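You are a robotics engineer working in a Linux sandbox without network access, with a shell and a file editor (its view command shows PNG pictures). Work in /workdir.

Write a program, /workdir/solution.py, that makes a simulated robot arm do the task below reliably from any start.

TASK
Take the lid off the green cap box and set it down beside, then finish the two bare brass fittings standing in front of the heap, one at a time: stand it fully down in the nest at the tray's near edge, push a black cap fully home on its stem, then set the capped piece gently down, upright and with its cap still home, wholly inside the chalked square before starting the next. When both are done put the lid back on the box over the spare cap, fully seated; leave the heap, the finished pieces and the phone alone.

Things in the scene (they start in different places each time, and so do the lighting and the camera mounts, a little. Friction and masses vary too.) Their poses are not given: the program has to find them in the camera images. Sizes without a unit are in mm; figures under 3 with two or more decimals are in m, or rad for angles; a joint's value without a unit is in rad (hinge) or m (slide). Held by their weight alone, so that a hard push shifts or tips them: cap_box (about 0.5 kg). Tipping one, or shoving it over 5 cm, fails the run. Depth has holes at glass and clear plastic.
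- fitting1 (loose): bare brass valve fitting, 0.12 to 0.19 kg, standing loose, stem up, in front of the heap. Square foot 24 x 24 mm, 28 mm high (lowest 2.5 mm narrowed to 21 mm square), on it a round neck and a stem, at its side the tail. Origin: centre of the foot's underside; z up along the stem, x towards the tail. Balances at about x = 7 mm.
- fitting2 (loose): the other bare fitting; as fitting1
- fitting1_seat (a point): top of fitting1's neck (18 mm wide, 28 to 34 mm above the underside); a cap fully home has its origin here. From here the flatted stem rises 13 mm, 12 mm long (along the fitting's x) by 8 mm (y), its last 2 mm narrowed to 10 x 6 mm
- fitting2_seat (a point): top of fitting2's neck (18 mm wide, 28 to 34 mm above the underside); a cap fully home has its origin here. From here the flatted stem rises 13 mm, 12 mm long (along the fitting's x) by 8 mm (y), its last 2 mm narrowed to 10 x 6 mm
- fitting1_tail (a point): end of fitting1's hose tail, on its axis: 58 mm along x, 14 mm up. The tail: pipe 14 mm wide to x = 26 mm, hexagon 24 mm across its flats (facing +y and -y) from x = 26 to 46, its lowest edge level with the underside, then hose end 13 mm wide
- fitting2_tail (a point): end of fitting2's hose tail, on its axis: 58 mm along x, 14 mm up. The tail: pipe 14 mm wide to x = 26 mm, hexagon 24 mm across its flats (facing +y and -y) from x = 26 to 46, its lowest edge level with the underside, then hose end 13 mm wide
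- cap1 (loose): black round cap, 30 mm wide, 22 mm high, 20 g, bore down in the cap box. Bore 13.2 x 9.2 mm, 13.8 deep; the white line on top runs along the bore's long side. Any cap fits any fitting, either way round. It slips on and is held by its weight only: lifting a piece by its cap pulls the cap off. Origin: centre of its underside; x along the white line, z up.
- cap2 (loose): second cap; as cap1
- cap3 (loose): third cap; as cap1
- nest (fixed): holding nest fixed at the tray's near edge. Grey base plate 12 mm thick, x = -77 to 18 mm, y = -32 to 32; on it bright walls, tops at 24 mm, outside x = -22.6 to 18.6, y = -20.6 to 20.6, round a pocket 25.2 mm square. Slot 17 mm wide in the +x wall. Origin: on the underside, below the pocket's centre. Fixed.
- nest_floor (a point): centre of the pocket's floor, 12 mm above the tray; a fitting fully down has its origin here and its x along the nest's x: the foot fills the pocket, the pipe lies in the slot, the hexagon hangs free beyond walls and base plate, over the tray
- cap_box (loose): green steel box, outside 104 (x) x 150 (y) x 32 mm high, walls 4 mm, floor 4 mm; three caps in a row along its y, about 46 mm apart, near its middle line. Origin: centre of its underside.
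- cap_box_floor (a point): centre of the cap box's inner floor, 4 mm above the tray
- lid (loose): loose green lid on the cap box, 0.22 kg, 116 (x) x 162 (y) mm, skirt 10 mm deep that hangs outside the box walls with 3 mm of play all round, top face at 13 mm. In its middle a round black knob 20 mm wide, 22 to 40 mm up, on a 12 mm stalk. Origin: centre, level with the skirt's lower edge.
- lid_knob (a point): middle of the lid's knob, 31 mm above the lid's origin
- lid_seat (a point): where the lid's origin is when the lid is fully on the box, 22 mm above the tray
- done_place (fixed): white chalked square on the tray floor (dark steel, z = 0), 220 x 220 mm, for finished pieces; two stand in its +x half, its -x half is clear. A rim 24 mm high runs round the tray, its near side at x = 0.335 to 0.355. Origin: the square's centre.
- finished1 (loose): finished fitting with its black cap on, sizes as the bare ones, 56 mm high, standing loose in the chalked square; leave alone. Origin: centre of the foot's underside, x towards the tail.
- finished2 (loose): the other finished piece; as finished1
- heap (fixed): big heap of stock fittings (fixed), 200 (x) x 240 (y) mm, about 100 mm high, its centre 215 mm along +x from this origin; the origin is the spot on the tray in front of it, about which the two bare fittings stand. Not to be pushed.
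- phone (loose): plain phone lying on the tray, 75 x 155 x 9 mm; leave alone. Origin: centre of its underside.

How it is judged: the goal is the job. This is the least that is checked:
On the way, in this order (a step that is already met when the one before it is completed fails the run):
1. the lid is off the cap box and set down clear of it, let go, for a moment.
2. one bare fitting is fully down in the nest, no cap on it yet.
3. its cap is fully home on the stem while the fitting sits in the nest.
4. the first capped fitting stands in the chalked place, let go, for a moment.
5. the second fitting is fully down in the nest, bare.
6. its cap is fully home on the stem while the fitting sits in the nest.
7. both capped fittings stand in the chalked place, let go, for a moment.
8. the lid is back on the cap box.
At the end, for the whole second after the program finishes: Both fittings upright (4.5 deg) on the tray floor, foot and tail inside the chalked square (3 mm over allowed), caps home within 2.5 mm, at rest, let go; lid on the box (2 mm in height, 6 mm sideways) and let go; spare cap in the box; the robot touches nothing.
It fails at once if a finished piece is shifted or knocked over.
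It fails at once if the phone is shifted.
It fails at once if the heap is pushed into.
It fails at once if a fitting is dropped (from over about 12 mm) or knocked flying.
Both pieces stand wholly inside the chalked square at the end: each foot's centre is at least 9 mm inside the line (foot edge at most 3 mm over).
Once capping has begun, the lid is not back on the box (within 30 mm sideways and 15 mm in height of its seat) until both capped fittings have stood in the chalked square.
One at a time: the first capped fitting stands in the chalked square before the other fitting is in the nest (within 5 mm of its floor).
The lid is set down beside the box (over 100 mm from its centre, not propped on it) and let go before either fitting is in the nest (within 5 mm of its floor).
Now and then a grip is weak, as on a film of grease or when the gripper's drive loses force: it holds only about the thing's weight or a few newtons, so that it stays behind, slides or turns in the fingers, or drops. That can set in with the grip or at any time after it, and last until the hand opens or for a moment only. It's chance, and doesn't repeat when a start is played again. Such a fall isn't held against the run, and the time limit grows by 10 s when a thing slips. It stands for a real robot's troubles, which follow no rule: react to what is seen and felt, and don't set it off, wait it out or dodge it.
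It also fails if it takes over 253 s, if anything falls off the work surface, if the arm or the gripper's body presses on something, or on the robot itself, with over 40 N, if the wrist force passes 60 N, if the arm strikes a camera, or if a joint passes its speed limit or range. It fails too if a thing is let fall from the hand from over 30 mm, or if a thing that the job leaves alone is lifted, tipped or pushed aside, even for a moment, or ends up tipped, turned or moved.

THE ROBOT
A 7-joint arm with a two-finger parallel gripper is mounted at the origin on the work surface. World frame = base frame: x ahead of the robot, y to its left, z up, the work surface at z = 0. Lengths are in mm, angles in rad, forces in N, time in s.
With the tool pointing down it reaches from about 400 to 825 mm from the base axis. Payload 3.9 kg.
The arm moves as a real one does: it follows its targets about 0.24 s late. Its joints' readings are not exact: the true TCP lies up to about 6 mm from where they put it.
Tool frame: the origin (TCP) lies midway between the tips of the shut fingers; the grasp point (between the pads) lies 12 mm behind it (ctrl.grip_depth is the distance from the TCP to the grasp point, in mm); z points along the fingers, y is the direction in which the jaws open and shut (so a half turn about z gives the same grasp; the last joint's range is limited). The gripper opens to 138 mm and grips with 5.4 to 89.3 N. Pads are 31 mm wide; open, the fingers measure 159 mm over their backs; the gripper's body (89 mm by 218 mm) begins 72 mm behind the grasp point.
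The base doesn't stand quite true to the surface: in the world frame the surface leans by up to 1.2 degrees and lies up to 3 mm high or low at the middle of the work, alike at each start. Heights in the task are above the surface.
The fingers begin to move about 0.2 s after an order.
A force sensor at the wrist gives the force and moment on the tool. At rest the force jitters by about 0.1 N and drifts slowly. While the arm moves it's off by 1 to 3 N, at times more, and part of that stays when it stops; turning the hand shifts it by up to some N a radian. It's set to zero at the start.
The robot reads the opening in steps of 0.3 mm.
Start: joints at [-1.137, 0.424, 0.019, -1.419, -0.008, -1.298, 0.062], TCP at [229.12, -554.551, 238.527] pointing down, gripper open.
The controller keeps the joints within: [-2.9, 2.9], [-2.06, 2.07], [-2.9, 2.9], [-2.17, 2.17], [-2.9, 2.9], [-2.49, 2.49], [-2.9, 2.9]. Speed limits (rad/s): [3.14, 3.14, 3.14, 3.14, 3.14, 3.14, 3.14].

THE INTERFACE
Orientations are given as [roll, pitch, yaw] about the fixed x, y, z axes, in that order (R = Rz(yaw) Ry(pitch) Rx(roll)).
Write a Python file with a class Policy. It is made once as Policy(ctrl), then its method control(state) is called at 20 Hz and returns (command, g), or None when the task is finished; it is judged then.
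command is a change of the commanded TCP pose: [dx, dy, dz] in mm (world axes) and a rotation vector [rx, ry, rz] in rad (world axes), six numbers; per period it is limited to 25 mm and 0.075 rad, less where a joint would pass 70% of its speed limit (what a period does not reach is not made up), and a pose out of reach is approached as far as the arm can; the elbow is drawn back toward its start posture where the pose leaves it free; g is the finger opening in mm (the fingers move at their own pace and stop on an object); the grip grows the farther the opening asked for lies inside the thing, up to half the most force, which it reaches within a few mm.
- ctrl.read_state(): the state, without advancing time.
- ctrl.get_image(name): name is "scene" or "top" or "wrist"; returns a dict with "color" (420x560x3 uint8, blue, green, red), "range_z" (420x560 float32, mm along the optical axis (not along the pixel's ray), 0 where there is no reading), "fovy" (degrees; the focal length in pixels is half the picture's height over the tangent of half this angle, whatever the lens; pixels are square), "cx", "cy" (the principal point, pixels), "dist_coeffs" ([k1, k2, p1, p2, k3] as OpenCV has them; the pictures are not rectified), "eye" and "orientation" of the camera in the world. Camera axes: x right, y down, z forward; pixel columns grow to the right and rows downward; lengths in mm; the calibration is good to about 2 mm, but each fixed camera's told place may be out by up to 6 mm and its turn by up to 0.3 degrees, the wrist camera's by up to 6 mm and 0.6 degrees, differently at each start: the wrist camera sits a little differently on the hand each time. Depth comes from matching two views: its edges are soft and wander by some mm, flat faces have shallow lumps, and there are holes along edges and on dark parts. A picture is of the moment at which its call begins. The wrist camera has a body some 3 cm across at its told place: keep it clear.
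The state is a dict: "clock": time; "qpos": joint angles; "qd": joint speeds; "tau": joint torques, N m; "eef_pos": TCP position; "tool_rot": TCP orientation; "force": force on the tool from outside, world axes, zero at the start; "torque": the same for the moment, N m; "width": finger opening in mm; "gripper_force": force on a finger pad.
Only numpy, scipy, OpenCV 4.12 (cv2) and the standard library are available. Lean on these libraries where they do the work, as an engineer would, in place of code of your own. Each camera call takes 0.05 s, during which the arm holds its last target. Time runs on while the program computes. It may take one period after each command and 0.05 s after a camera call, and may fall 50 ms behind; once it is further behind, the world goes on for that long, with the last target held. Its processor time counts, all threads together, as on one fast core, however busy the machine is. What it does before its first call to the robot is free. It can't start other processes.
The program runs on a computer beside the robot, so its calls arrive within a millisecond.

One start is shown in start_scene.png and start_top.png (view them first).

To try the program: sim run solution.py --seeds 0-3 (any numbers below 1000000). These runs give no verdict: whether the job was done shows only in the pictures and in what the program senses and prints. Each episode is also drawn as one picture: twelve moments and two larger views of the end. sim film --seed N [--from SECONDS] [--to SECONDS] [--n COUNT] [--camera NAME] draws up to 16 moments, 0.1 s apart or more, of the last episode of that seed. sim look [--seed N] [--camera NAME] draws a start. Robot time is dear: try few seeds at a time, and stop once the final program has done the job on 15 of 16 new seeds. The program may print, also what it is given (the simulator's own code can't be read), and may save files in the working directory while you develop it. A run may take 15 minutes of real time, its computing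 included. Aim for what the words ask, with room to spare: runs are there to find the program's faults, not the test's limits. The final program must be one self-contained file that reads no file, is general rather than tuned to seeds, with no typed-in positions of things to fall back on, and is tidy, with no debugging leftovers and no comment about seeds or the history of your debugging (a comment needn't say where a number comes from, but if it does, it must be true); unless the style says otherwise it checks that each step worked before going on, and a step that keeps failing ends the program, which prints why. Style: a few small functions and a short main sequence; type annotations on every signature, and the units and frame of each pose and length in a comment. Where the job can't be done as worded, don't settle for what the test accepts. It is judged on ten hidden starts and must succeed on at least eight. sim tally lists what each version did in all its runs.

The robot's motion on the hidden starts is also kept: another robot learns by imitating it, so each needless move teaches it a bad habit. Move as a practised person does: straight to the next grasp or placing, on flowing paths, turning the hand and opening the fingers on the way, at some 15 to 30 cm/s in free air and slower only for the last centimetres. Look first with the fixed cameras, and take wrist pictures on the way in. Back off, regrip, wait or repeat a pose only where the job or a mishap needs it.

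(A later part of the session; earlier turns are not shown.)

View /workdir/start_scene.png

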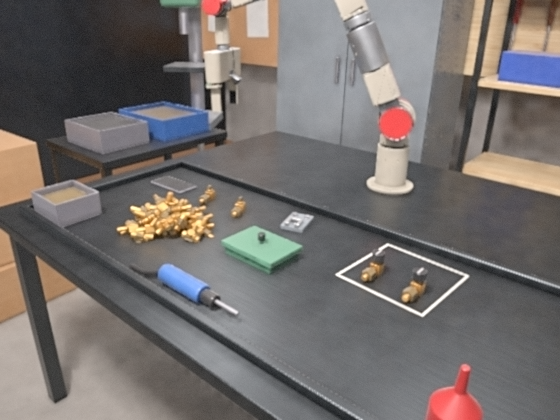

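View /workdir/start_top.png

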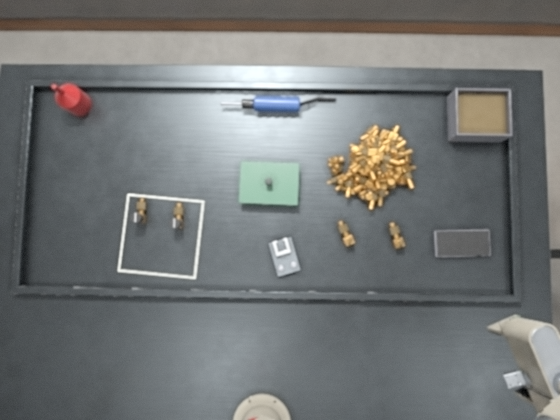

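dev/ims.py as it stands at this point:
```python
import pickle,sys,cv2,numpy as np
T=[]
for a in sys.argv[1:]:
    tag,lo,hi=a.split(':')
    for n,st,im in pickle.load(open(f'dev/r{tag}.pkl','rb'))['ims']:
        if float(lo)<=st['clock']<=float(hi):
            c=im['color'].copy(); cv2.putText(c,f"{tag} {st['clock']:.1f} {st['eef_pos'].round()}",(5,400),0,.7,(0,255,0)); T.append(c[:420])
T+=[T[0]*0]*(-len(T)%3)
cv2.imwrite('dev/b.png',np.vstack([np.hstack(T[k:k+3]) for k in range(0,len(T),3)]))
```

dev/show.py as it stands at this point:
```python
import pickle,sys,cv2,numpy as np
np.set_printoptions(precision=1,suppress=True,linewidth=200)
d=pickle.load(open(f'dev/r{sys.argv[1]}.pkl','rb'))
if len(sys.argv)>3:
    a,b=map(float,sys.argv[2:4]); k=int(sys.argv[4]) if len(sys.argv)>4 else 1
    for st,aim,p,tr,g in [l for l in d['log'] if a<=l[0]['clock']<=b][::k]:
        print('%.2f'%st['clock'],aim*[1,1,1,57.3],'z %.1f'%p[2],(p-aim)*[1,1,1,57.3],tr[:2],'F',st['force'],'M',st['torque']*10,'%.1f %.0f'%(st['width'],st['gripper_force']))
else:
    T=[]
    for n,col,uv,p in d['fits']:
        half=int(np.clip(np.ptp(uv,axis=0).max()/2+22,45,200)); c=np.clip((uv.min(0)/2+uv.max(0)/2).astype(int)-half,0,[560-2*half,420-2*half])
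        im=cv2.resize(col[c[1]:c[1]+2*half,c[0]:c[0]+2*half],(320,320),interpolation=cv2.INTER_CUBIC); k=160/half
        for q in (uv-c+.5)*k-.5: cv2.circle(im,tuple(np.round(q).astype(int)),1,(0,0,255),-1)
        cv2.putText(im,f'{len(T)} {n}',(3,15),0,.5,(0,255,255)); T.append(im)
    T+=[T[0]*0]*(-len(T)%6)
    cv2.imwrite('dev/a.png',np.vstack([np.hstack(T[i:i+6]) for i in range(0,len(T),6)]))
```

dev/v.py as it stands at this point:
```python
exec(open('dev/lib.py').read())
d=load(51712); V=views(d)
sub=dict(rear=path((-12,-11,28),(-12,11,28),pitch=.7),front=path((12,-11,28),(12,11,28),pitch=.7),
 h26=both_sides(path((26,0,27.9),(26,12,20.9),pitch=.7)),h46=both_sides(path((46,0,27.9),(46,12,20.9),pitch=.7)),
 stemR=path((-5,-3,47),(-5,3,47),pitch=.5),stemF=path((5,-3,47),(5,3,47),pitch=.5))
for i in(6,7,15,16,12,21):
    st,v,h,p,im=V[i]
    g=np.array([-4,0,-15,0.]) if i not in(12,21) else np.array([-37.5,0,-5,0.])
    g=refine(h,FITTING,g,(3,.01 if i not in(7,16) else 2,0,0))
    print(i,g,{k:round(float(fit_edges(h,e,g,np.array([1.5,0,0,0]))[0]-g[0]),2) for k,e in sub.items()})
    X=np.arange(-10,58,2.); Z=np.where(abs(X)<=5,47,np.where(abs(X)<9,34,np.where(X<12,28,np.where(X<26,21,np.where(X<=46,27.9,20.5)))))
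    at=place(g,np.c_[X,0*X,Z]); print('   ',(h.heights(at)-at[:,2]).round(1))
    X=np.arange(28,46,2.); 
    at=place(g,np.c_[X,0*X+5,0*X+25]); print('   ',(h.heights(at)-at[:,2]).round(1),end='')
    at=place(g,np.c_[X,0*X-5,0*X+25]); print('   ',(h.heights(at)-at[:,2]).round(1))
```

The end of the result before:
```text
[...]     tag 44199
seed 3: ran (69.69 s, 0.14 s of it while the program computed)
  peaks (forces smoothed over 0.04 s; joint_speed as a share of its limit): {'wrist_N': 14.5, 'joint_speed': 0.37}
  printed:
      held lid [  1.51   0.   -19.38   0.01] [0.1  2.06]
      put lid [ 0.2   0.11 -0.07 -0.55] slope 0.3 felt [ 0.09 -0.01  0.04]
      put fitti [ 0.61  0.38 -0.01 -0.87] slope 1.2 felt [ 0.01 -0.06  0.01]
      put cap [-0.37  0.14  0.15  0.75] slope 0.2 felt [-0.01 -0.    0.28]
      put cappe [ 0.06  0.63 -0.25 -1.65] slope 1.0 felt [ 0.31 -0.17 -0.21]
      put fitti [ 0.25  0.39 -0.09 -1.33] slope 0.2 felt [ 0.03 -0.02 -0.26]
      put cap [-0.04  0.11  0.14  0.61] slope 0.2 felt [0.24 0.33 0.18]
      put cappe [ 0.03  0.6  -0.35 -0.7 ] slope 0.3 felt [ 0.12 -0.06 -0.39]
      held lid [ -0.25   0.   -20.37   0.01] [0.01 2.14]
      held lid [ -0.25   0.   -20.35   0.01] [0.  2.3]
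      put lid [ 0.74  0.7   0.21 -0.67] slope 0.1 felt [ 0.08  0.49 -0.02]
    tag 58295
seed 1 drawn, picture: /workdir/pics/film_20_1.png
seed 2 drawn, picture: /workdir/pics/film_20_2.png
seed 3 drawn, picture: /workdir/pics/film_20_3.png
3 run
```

```bash
cd /workdir; python3 dev/ims.py 44199:59:64.5; cat > dev/v.py <<'E'
exec(open('dev/lib.py').read())
d=load(58295)
L=d['log']; t=np.array([l[0]['clock'] for l in L]); P=np.array([l[2] for l in L]); F=np.array([l[0]['force'] for l in L]); W=np.array([l[0]['width'] for l in L])
v=np.linalg.norm(np.gradient(P[:,:3],t,axis=0),axis=1)
im=np.full((1000,1900,3),255,'u1')
for row in range(2):
  for y,c in((v*1.2,(255,0,0)),(P[:,2]*3,(0,150,0)),(F[:,2]*10+50,(0,0,255)),(W*2,(150,150,150))):
    cv2.polylines(im,[np.c_[(t-35*row)*54,480+500*row-y].astype('i4')],False,c)
  for s in range(35): cv2.putText(im,str(s+35*row),(s*54,495+500*row),0,.4,(0,0,0))
cv2.imwrite('dev/a.png',im)
E
python3 dev/v.py
```

View /workdir/dev/b.png

View /workdir/dev/a.png

View /workdir/pics/film_20_3.png

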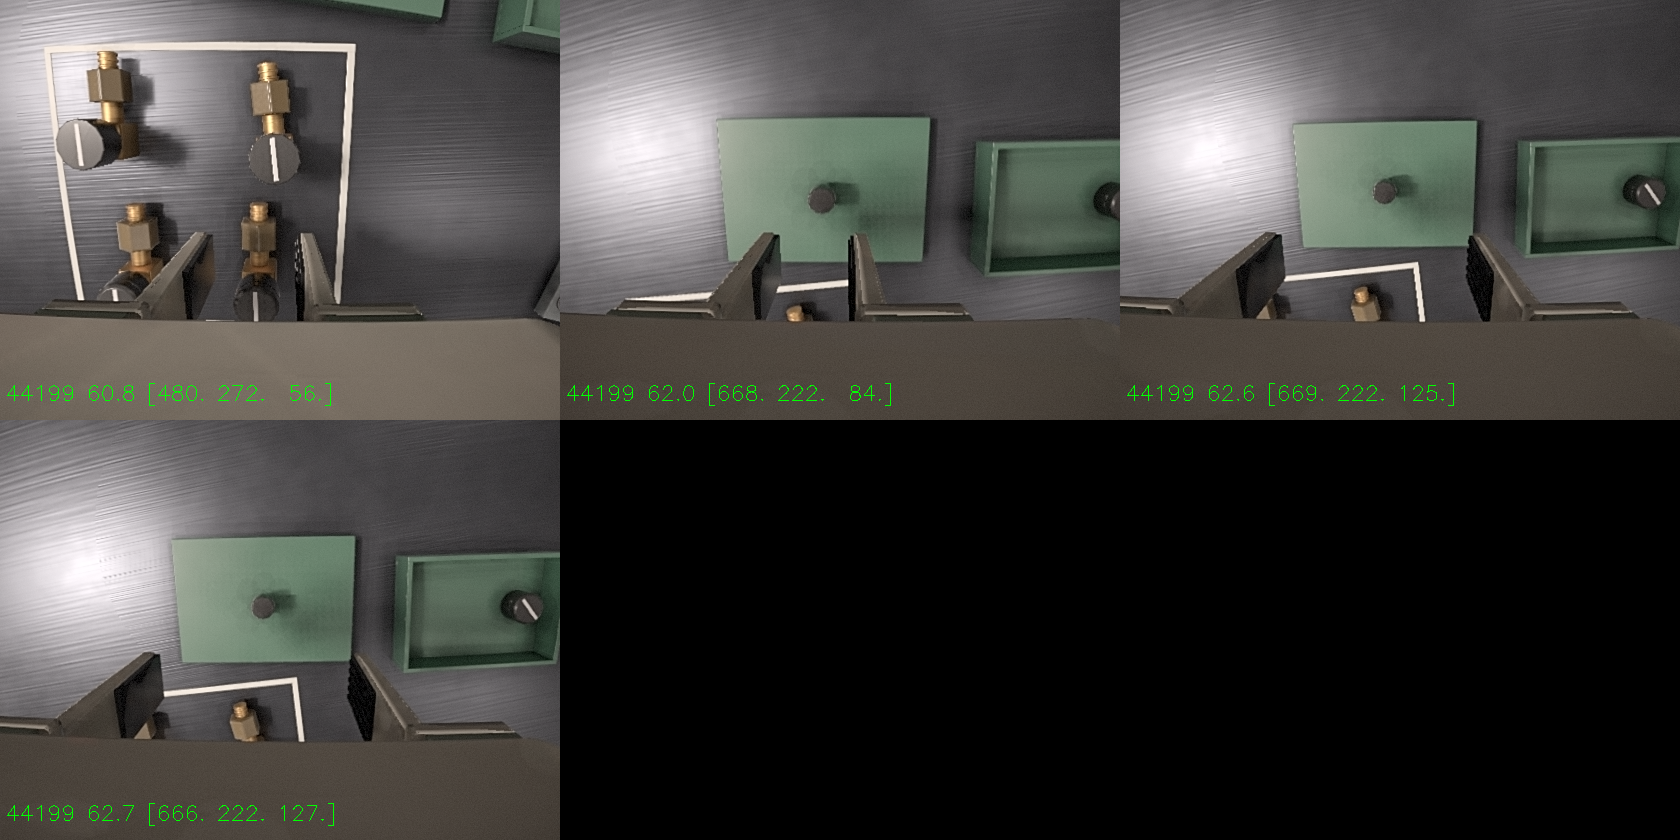

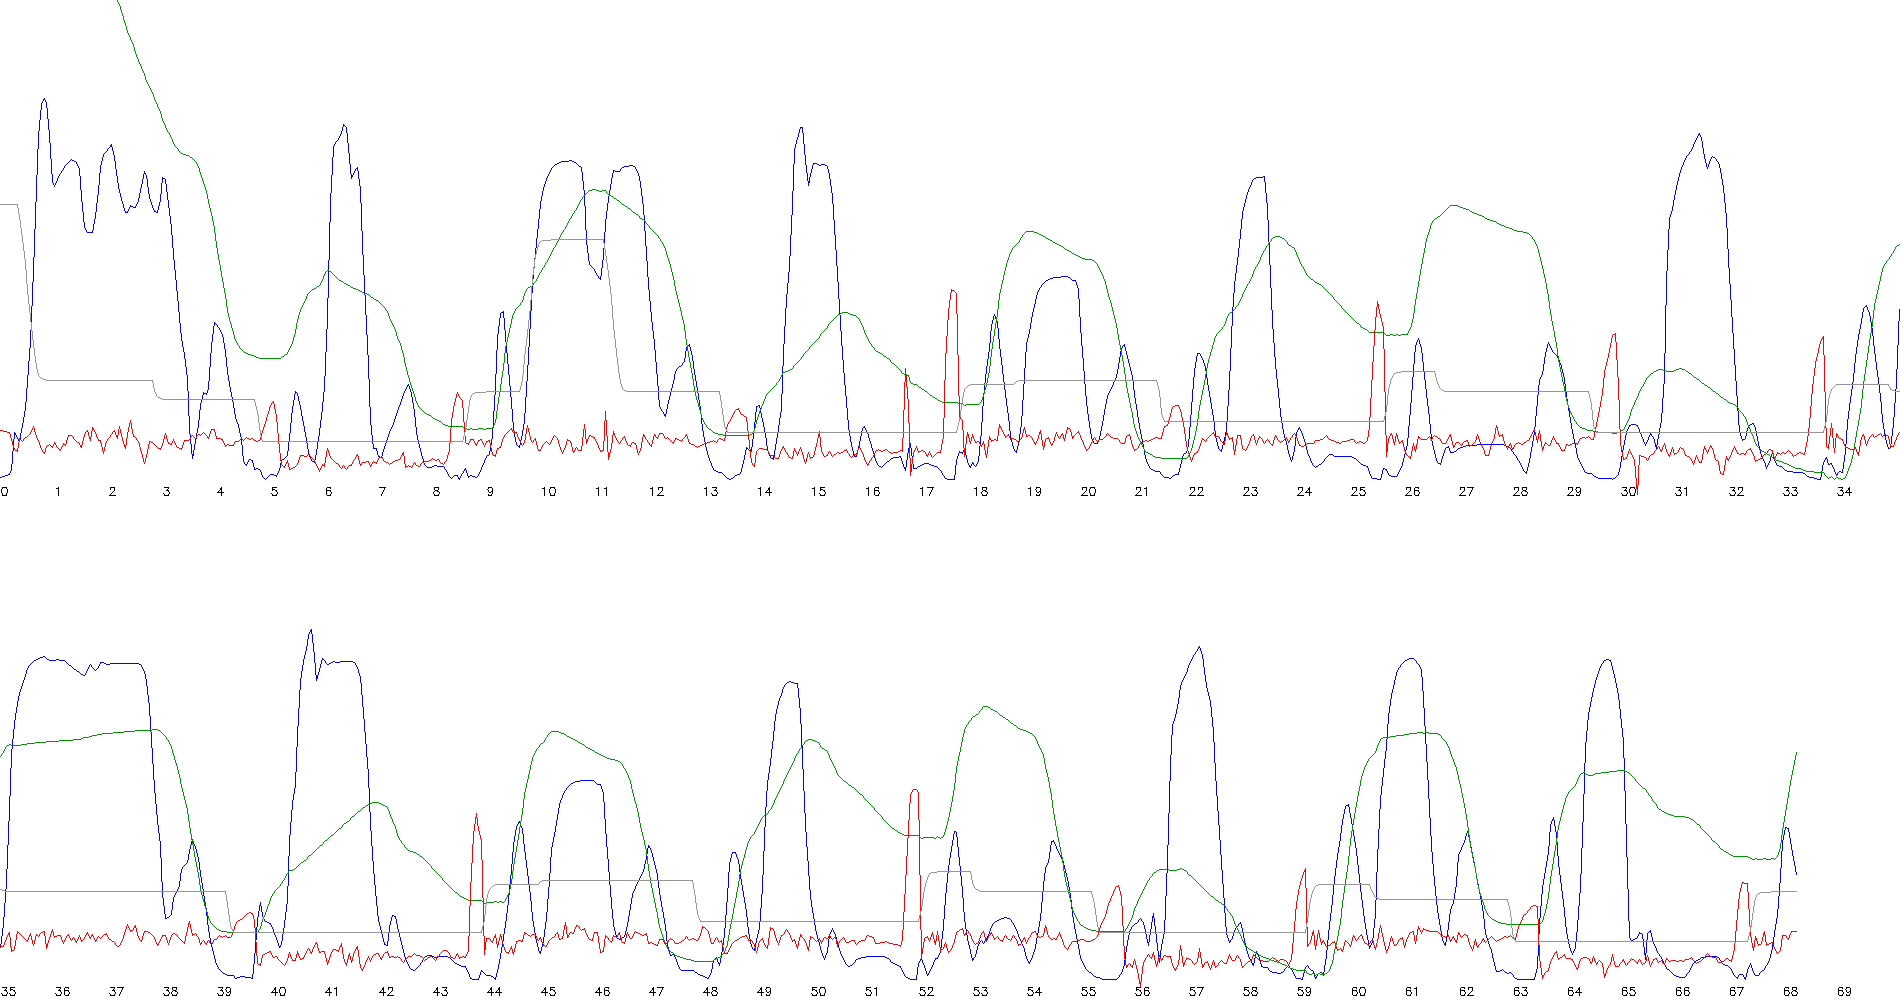

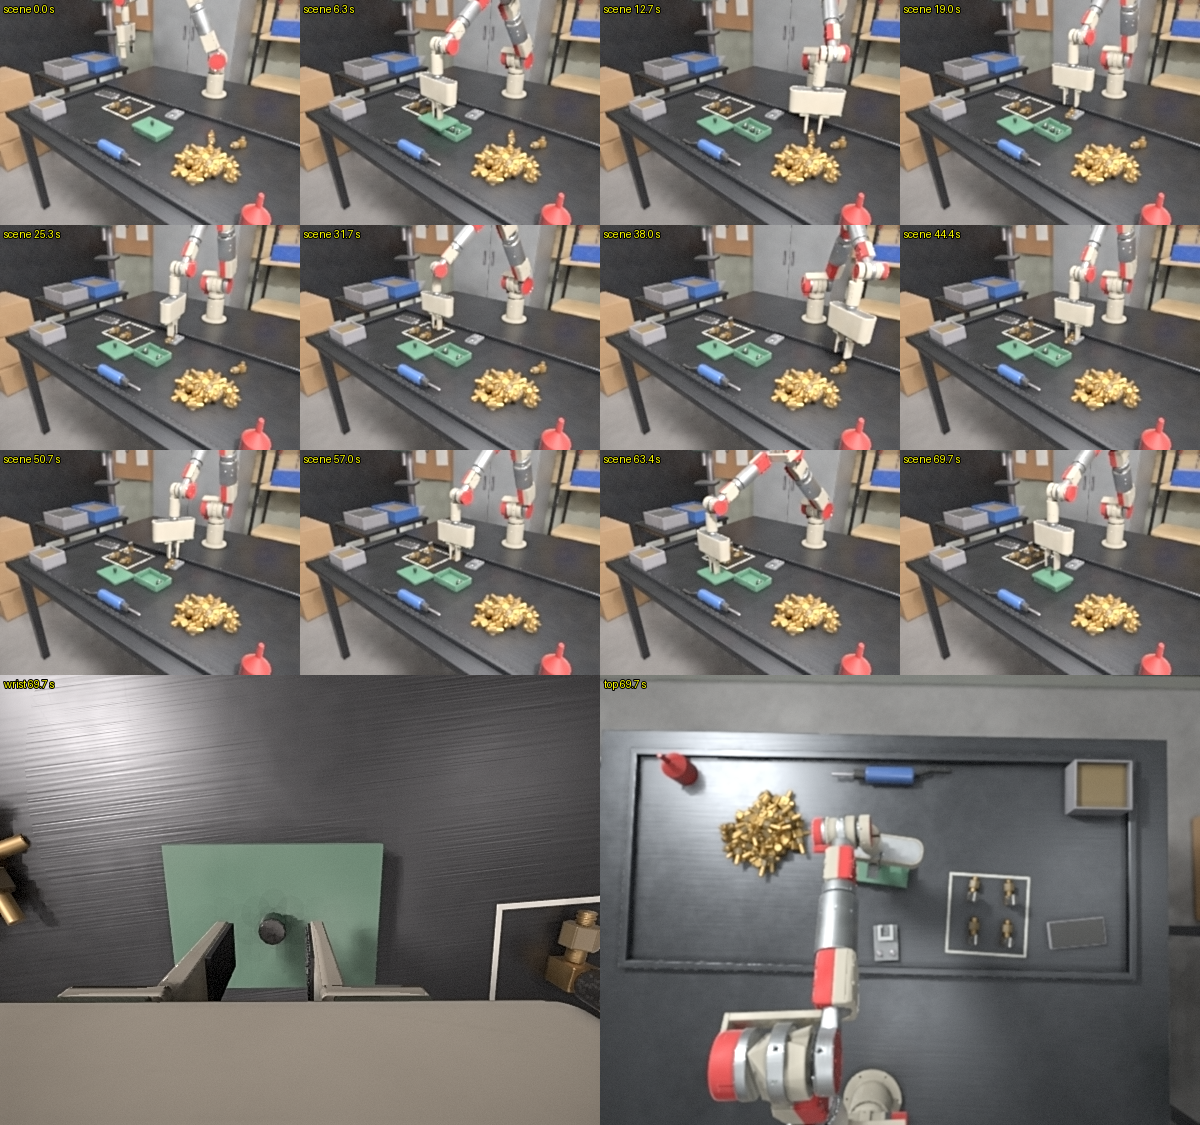

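```bash
cd /workdir; python3 dev/show.py 58295 28.9 30.7;python3 dev/show.py 58295 32.6 34
```

```text
28.92 [487.3 -17.6  16.7   3.8] z 35.1 [ 0.4 -0.4 18.5  0. ] [0. 0.] F [-0.5  0.2 -2. ] M [ 0.5  0.1 -0. ] 44.1 0
28.97 [487.3 -17.6  16.2   3.8] z 30.6 [ 0.2 -0.3 14.4 -0. ] [0. 0.] F [-0.1 -0.5 -2.1] M [ 0.4  0.1 -0. ] 44.1 0
29.02 [487.3 -17.6  16.1   3.8] z 26.8 [ 0.1 -0.3 10.6 -0. ] [0. 0.] F [ 0.5 -0.2 -1.5] M [ 0.5  0.1 -0.1] 44.1 0
29.07 [487.3 -17.6  16.1   3.8] z 23.6 [-0.  -0.3  7.5 -0. ] [0. 0.] F [-0.  -0.4 -1.5] M [ 0.4  0.1 -0. ] 44.1 0
29.12 [487.3 -17.6  16.1   3.8] z 21.3 [-0.  -0.2  5.1 -0. ] [0. 0.] F [-0.3 -0.4 -1.4] M [0.4 0.2 0. ] 44.1 0
29.17 [487.3 -17.6  16.1   3.8] z 19.6 [-0.  -0.2  3.5 -0. ] [0. 0.] F [-0.1  0.1 -1.3] M [ 0.4  0.1 -0. ] 44.1 0
29.22 [487.3 -17.6  16.1   3.8] z 18.4 [ 0.  -0.   2.3 -0. ] [0. 0.] F [-0.2 -0.2 -1.4] M [ 0.5  0.2 -0. ] 44.1 0
29.27 [487.3 -17.6  16.1   3.8] z 17.7 [0.1 0.2 1.5 0. ] [0. 0.] F [-0.3 -0.2 -0.9] M [0.4 0.1 0. ] 44.1 0
29.32 [487.3 -17.6  16.1   3.8] z 17.1 [ 0.1  0.4  1.  -0. ] [0. 0.] F [-0.5 -0.  -0.7] M [ 0.4  0.3 -0. ] 44.1 0
29.37 [487.3 -17.6  16.1   3.8] z 16.8 [ 0.1  0.6  0.7 -0.1] [0. 0.] F [-0.4 -0.  -0.9] M [0.6 0.2 0.1] 44.1 0
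29.42 [487.3 -17.6  16.1   3.8] z 16.6 [ 0.1  0.5  0.4 -0.1] [0. 0.] F [-0.1 -0.  -0.6] M [ 0.4  0.2 -0. ] 44.1 0
29.47 [487.3 -17.6  16.1   3.8] z 16.3 [ 0.1  0.4  0.2 -0.1] [0. 0.] F [-0.3 -0.1 -1. ] M [0.4 0.1 0.2] 38.0 0
29.52 [487.3 -17.6  16.1   3.8] z 16.1 [-0.   0.3 -0.  -0. ] [0. 0.] F [-0.2 -0.2 -1. ] M [0.4 0.2 0. ] 27.3 0
29.57 [487.3 -17.6  16.2   3.8] z 16.0 [-0.   0.2 -0.2 -0. ] [0. 0.] F [0.  0.2 0.5] M [ 1.1  0.5 -0.1] 23.7 45
29.62 [487.3 -17.6  16.4   3.8] z 16.0 [-0.   0.2 -0.4 -0. ] [0. 0.] F [0.  0.4 2. ] M [1.3 0.7 0. ] 23.7 45
29.67 [487.3 -17.6  16.8   3.8] z 15.9 [-0.   0.2 -0.9 -0. ] [0. 0.] F [0.  0.6 3.7] M [ 1.8  1.4 -0.2] 23.7 45
29.72 [487.3 -17.6  17.7   3.8] z 15.8 [ 0.   0.2 -1.9 -0. ] [0. 0.] F [-0.1  0.9  5.7] M [ 2.2  2.1 -0.2] 23.7 45
29.77 [487.3 -17.6  19.    3.8] z 15.8 [ 0.   0.2 -3.2 -0. ] [0. 0.] F [-0.1  1.2  6.9] M [ 2.7  2.5 -0.3] 23.7 45
29.82 [487.3 -17.6  20.7   3.8] z 15.7 [ 0.   0.2 -5.  -0. ] [0. 0.] F [-0.3  1.5  8.4] M [ 3.1  3.4 -0.3] 23.7 45
29.87 [487.3 -17.6  22.6   3.8] z 15.7 [ 0.1  0.2 -7.  -0. ] [0. 0.] F [-0.6  1.6  9.4] M [ 3.5  4.1 -0.5] 23.7 45
29.92 [487.3 -17.6  24.7   3.8] z 15.6 [ 0.1  0.2 -9.1  0. ] [0. 0.] F [-0.5  1.5  9.6] M [ 3.4  4.5 -0.5] 23.7 45
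29.97 [487.3 -17.6  26.9   3.8] z 15.8 [ -0.    0.2 -11.1   0. ] [0. 0.] F [-0.2  0.8  4.4] M [ 2.6  1.8 -0.3] 23.7 45
30.02 [487.3 -17.6  29.    3.8] z 16.0 [ -0.1   0.1 -13.    0. ] [0. 0.] F [ 0.1  0.5 -1.4] M [ 1.3 -0.2 -0. ] 23.7 45
30.07 [487.3 -17.6  31.1   3.8] z 16.8 [ -0.1  -0.4 -14.3   0. ] [0. 0.] F [-0.2 -0.3 -3. ] M [ 0.3 -0.2  0. ] 23.7 45
30.12 [487.3 -17.6  33.1   3.8] z 18.7 [  0.2  -0.5 -14.5  -0. ] [0. 0.] F [ 0.5  0.1 -2.8] M [ 1. -1. -0.] 23.7 45
30.17 [487.3 -17.6  34.8   3.8] z 20.8 [ -0.4  -0.5 -14.   -0. ] [0. 0.] F [ 0.9 -0.3 -1.9] M [ 0.6 -1.3  0. ] 23.7 45
30.22 [487.3 -17.6  36.1   3.8] z 23.1 [ -0.9  -0.5 -13.   -0. ] [0. 0.] F [ 0.8 -0.2 -2.4] M [ 0.7 -2.4 -0. ] 23.7 45
30.27 [487.3 -17.6  36.9   3.8] z 25.4 [ -1.   -0.5 -11.5  -0. ] [0. 0.] F [ 2.   0.1 -3. ] M [ 0.9 -6.2  0.1] 23.7 45
30.32 [487.3 -17.6  37.4   3.8] z 27.4 [ -2.5  -0.4 -10.   -0. ] [0. 0.] F [ 1.1 -0.7 -6.5] M [ 1.4 -6.8  0.2] 23.7 45
30.37 [487.3 -17.8  37.6   3.8] z 29.5 [-3.1 -0.1 -8.1 -0. ] [0. 0.] F [ 1.2 -0.6 -2.5] M [ 0.4 -2.  -0. ] 23.7 45
30.47 [487.2 -19.   37.6   3.7] z 32.8 [-5.1  1.3 -4.8 -0. ] [0. 0.] F [-0.6 -0.9 -2.7] M [ 0.4  0.2 -0. ] 23.7 45
30.52 [487.  -21.9  37.4   3.7] z 34.1 [-4.3  4.3 -3.3  0.1] [0. 0.] F [-0.7  0.  -3.1] M [ 0.6 -0.1  0. ] 23.7 45
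30.57 [486.8 -27.2  37.1   3.6] z 35.1 [-2.5  9.6 -2.   0.2] [0. 0.] F [-0.2 -0.3 -2.6] M [ 0.7 -0.3 -0.1] 23.7 45
30.62 [486.4 -35.3  36.7   3.4] z 35.9 [-0.2 17.2 -0.8  0.3] [0. 0.] F [-0.4 -0.4 -2.4] M [ 0.9 -0.3 -0.1] 23.7 45
30.67 [485.9 -45.7  36.1   3.2] z 36.5 [ 1.5 26.8  0.4  0.5] [0. 0.] F [ 0.7  0.3 -2. ] M [ 1.1 -1.2  0. ] 23.7 45
32.62 [ 470.5 -351.1    5.9   -2.5] z 9.7 [ 2.6 -0.8  3.8  0.1] [0. 0.] F [-0.2 -0.5 -2.8] M [ 0.5 -0.3 -0. ] 23.7 45
32.67 [ 470.5 -351.1    5.9   -2.5] z 9.0 [ 3.  -1.2  3.1  0.1] [0. 0.] F [-0.  -0.3 -2.5] M [ 0.4 -0.4 -0. ] 23.7 45
32.72 [ 470.5 -351.1    5.9   -2.5] z 8.7 [ 3.5 -1.6  2.8  0.1] [0. 0.] F [-0.1 -0.1 -2.3] M [ 0.4 -0.5  0. ] 23.7 45
32.77 [ 470.5 -351.1    5.9   -2.5] z 8.3 [ 3.4 -1.7  2.4  0.1] [0. 0.] F [ 0.3 -0.3 -1.9] M [ 0.1 -0.8  0. ] 23.7 45
32.82 [ 470.5 -351.1    5.9   -2.5] z 7.6 [ 2.5 -1.2  1.7  0.1] [0. 0.] F [-0.2  0.  -2. ] M [ 0.5 -0.3 -0.1] 23.7 45
32.87 [ 470.5 -351.1    5.9   -2.5] z 7.0 [ 1.8 -0.8  1.1  0.1] [0. 0.] F [-0.5 -0.2 -2.9] M [ 0.5 -0.2 -0. ] 23.7 45
32.92 [ 470.5 -351.1    5.    -2.5] z 6.6 [ 1.4 -0.6  1.6  0. ] [0. 0.] F [-0.1 -0.2 -2.2] M [ 0.4 -0.3  0. ] 23.7 45
32.97 [ 470.5 -351.1    4.4   -2.5] z 6.1 [ 1.  -0.5  1.8  0. ] [0. 0.] F [ 0.  -0.5 -2.5] M [ 0.4 -0.6  0. ] 23.7 45
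33.02 [ 470.5 -351.1    3.9   -2.5] z 5.7 [ 0.6 -0.3  1.9  0. ] [0. 0.] F [-0.4  0.1 -2.3] M [ 0.5 -0.3  0. ] 23.7 45
33.07 [ 470.5 -351.1    3.4   -2.5] z 5.4 [ 0.4 -0.2  2.   0. ] [0. 0.] F [ 0.   0.2 -2.3] M [ 0.6 -0.3  0. ] 23.7 45
33.12 [ 470.5 -351.1    2.9   -2.5] z 5.0 [ 0.3 -0.1  2.1  0. ] [0. 0.] F [-0.2  0.2 -2.1] M [ 0.5 -0.4  0. ] 23.7 45
33.17 [ 470.5 -351.1    2.4   -2.5] z 4.7 [ 0.2 -0.1  2.3  0. ] [0. 0.] F [-0.1  0.2 -2.4] M [ 0.5 -0.5 -0. ] 23.7 45
33.22 [ 470.5 -351.1    1.9   -2.5] z 4.3 [ 0.2 -0.1  2.5  0. ] [0. 0.] F [-0.3  0.1 -2.7] M [ 0.5 -0.3 -0. ] 23.7 45
33.27 [ 470.5 -351.1    1.4   -2.5] z 4.0 [ 0.1 -0.1  2.6  0. ] [0. 0.] F [ 0.   0.1 -2.5] M [ 0.5 -0.4 -0. ] 23.7 45
33.32 [ 470.5 -351.1    0.9   -2.5] z 3.7 [ 0.2 -0.1  2.8  0. ] [0. 0.] F [-0.  -0.3 -2.2] M [ 0.5 -0.4 -0. ] 23.7 45
33.37 [ 470.5 -351.1    0.4   -2.5] z 3.4 [ 0.2 -0.1  3.   0. ] [0. 0.] F [ 0.  -0.2 -2.4] M [ 0.4 -0.3 -0. ] 23.7 45
33.42 [ 470.5 -351.1   -0.1   -2.5] z 3.1 [ 0.2 -0.2  3.2  0. ] [0. 0.] F [ 0.  -0.3 -2.4] M [ 0.4 -0.5 -0.1] 23.7 45
33.47 [ 470.5 -351.1   -0.6   -2.5] z 2.9 [ 0.3 -0.2  3.5 -0. ] [0. 0.] F [-0.2 -0.1 -1. ] M [ 1.   0.2 -0.1] 23.7 45
33.52 [ 470.5 -351.1   -1.1   -2.5] z 2.8 [ 0.3 -0.2  3.9 -0. ] [0. 0.] F [0.  0.1 0.5] M [ 1.2 -0.  -0.1] 23.7 45
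33.57 [ 470.5 -351.1    2.7   -2.5] z 2.7 [ 0.3 -0.2  0.  -0. ] [0. 0.] F [0.5 0.1 4.1] M [ 1.4  0.3 -0. ] 23.7 45
33.62 [ 470.5 -351.1    2.7   -2.5] z 2.6 [ 0.3 -0.2 -0.1 -0. ] [0. 0.] F [0.5 0.5 6.7] M [ 1.6  0.3 -0.2] 23.7 45
33.67 [ 470.5 -351.1    2.7   -2.5] z 2.6 [ 0.3 -0.2 -0.1  0. ] [0. 0.] F [0.4 0.3 7.9] M [ 1.2  0.8 -0.1] 23.7 45
33.72 [ 470.5 -351.1    2.7   -2.5] z 2.5 [ 0.3 -0.2 -0.1  0. ] [0. 0.] F [0.4 0.4 8.8] M [ 1.2  0.8 -0.4] 23.7 45
33.77 [ 470.5 -351.1    2.7   -2.5] z 2.5 [ 0.3 -0.1 -0.2  0. ] [0. 0.] F [0.3 0.4 9.4] M [ 1.5  1.  -0.2] 23.7 45
33.82 [ 470.5 -351.1    2.7   -2.5] z 1.1 [ 0.6 -0.3 -1.6  0.1] [0. 0.] F [-0.4  0.2 -1.7] M [ 0.3  0.1 -0.2] 29.6 0
33.87 [ 470.5 -351.1    2.8   -2.5] z 0.7 [ 0.3 -0.  -2.2  0. ] [0. 0.] F [-0.2  1.  -1.8] M [ 1.  -0.1  0. ] 40.0 0
33.92 [ 470.5 -351.1    3.4   -2.5] z 1.2 [-0.7  0.  -2.2  0. ] [0. 0.] F [-0.4 -0.1  0.6] M [0.3 0.4 0. ] 45.1 0
33.97 [ 470.5 -351.1    4.9   -2.5] z 0.3 [-1.   0.3 -4.6  0. ] [0. 0.] F [-0.2  0.1 -2.2] M [ 0.6  0.3 -0.1] 46.9 0
```

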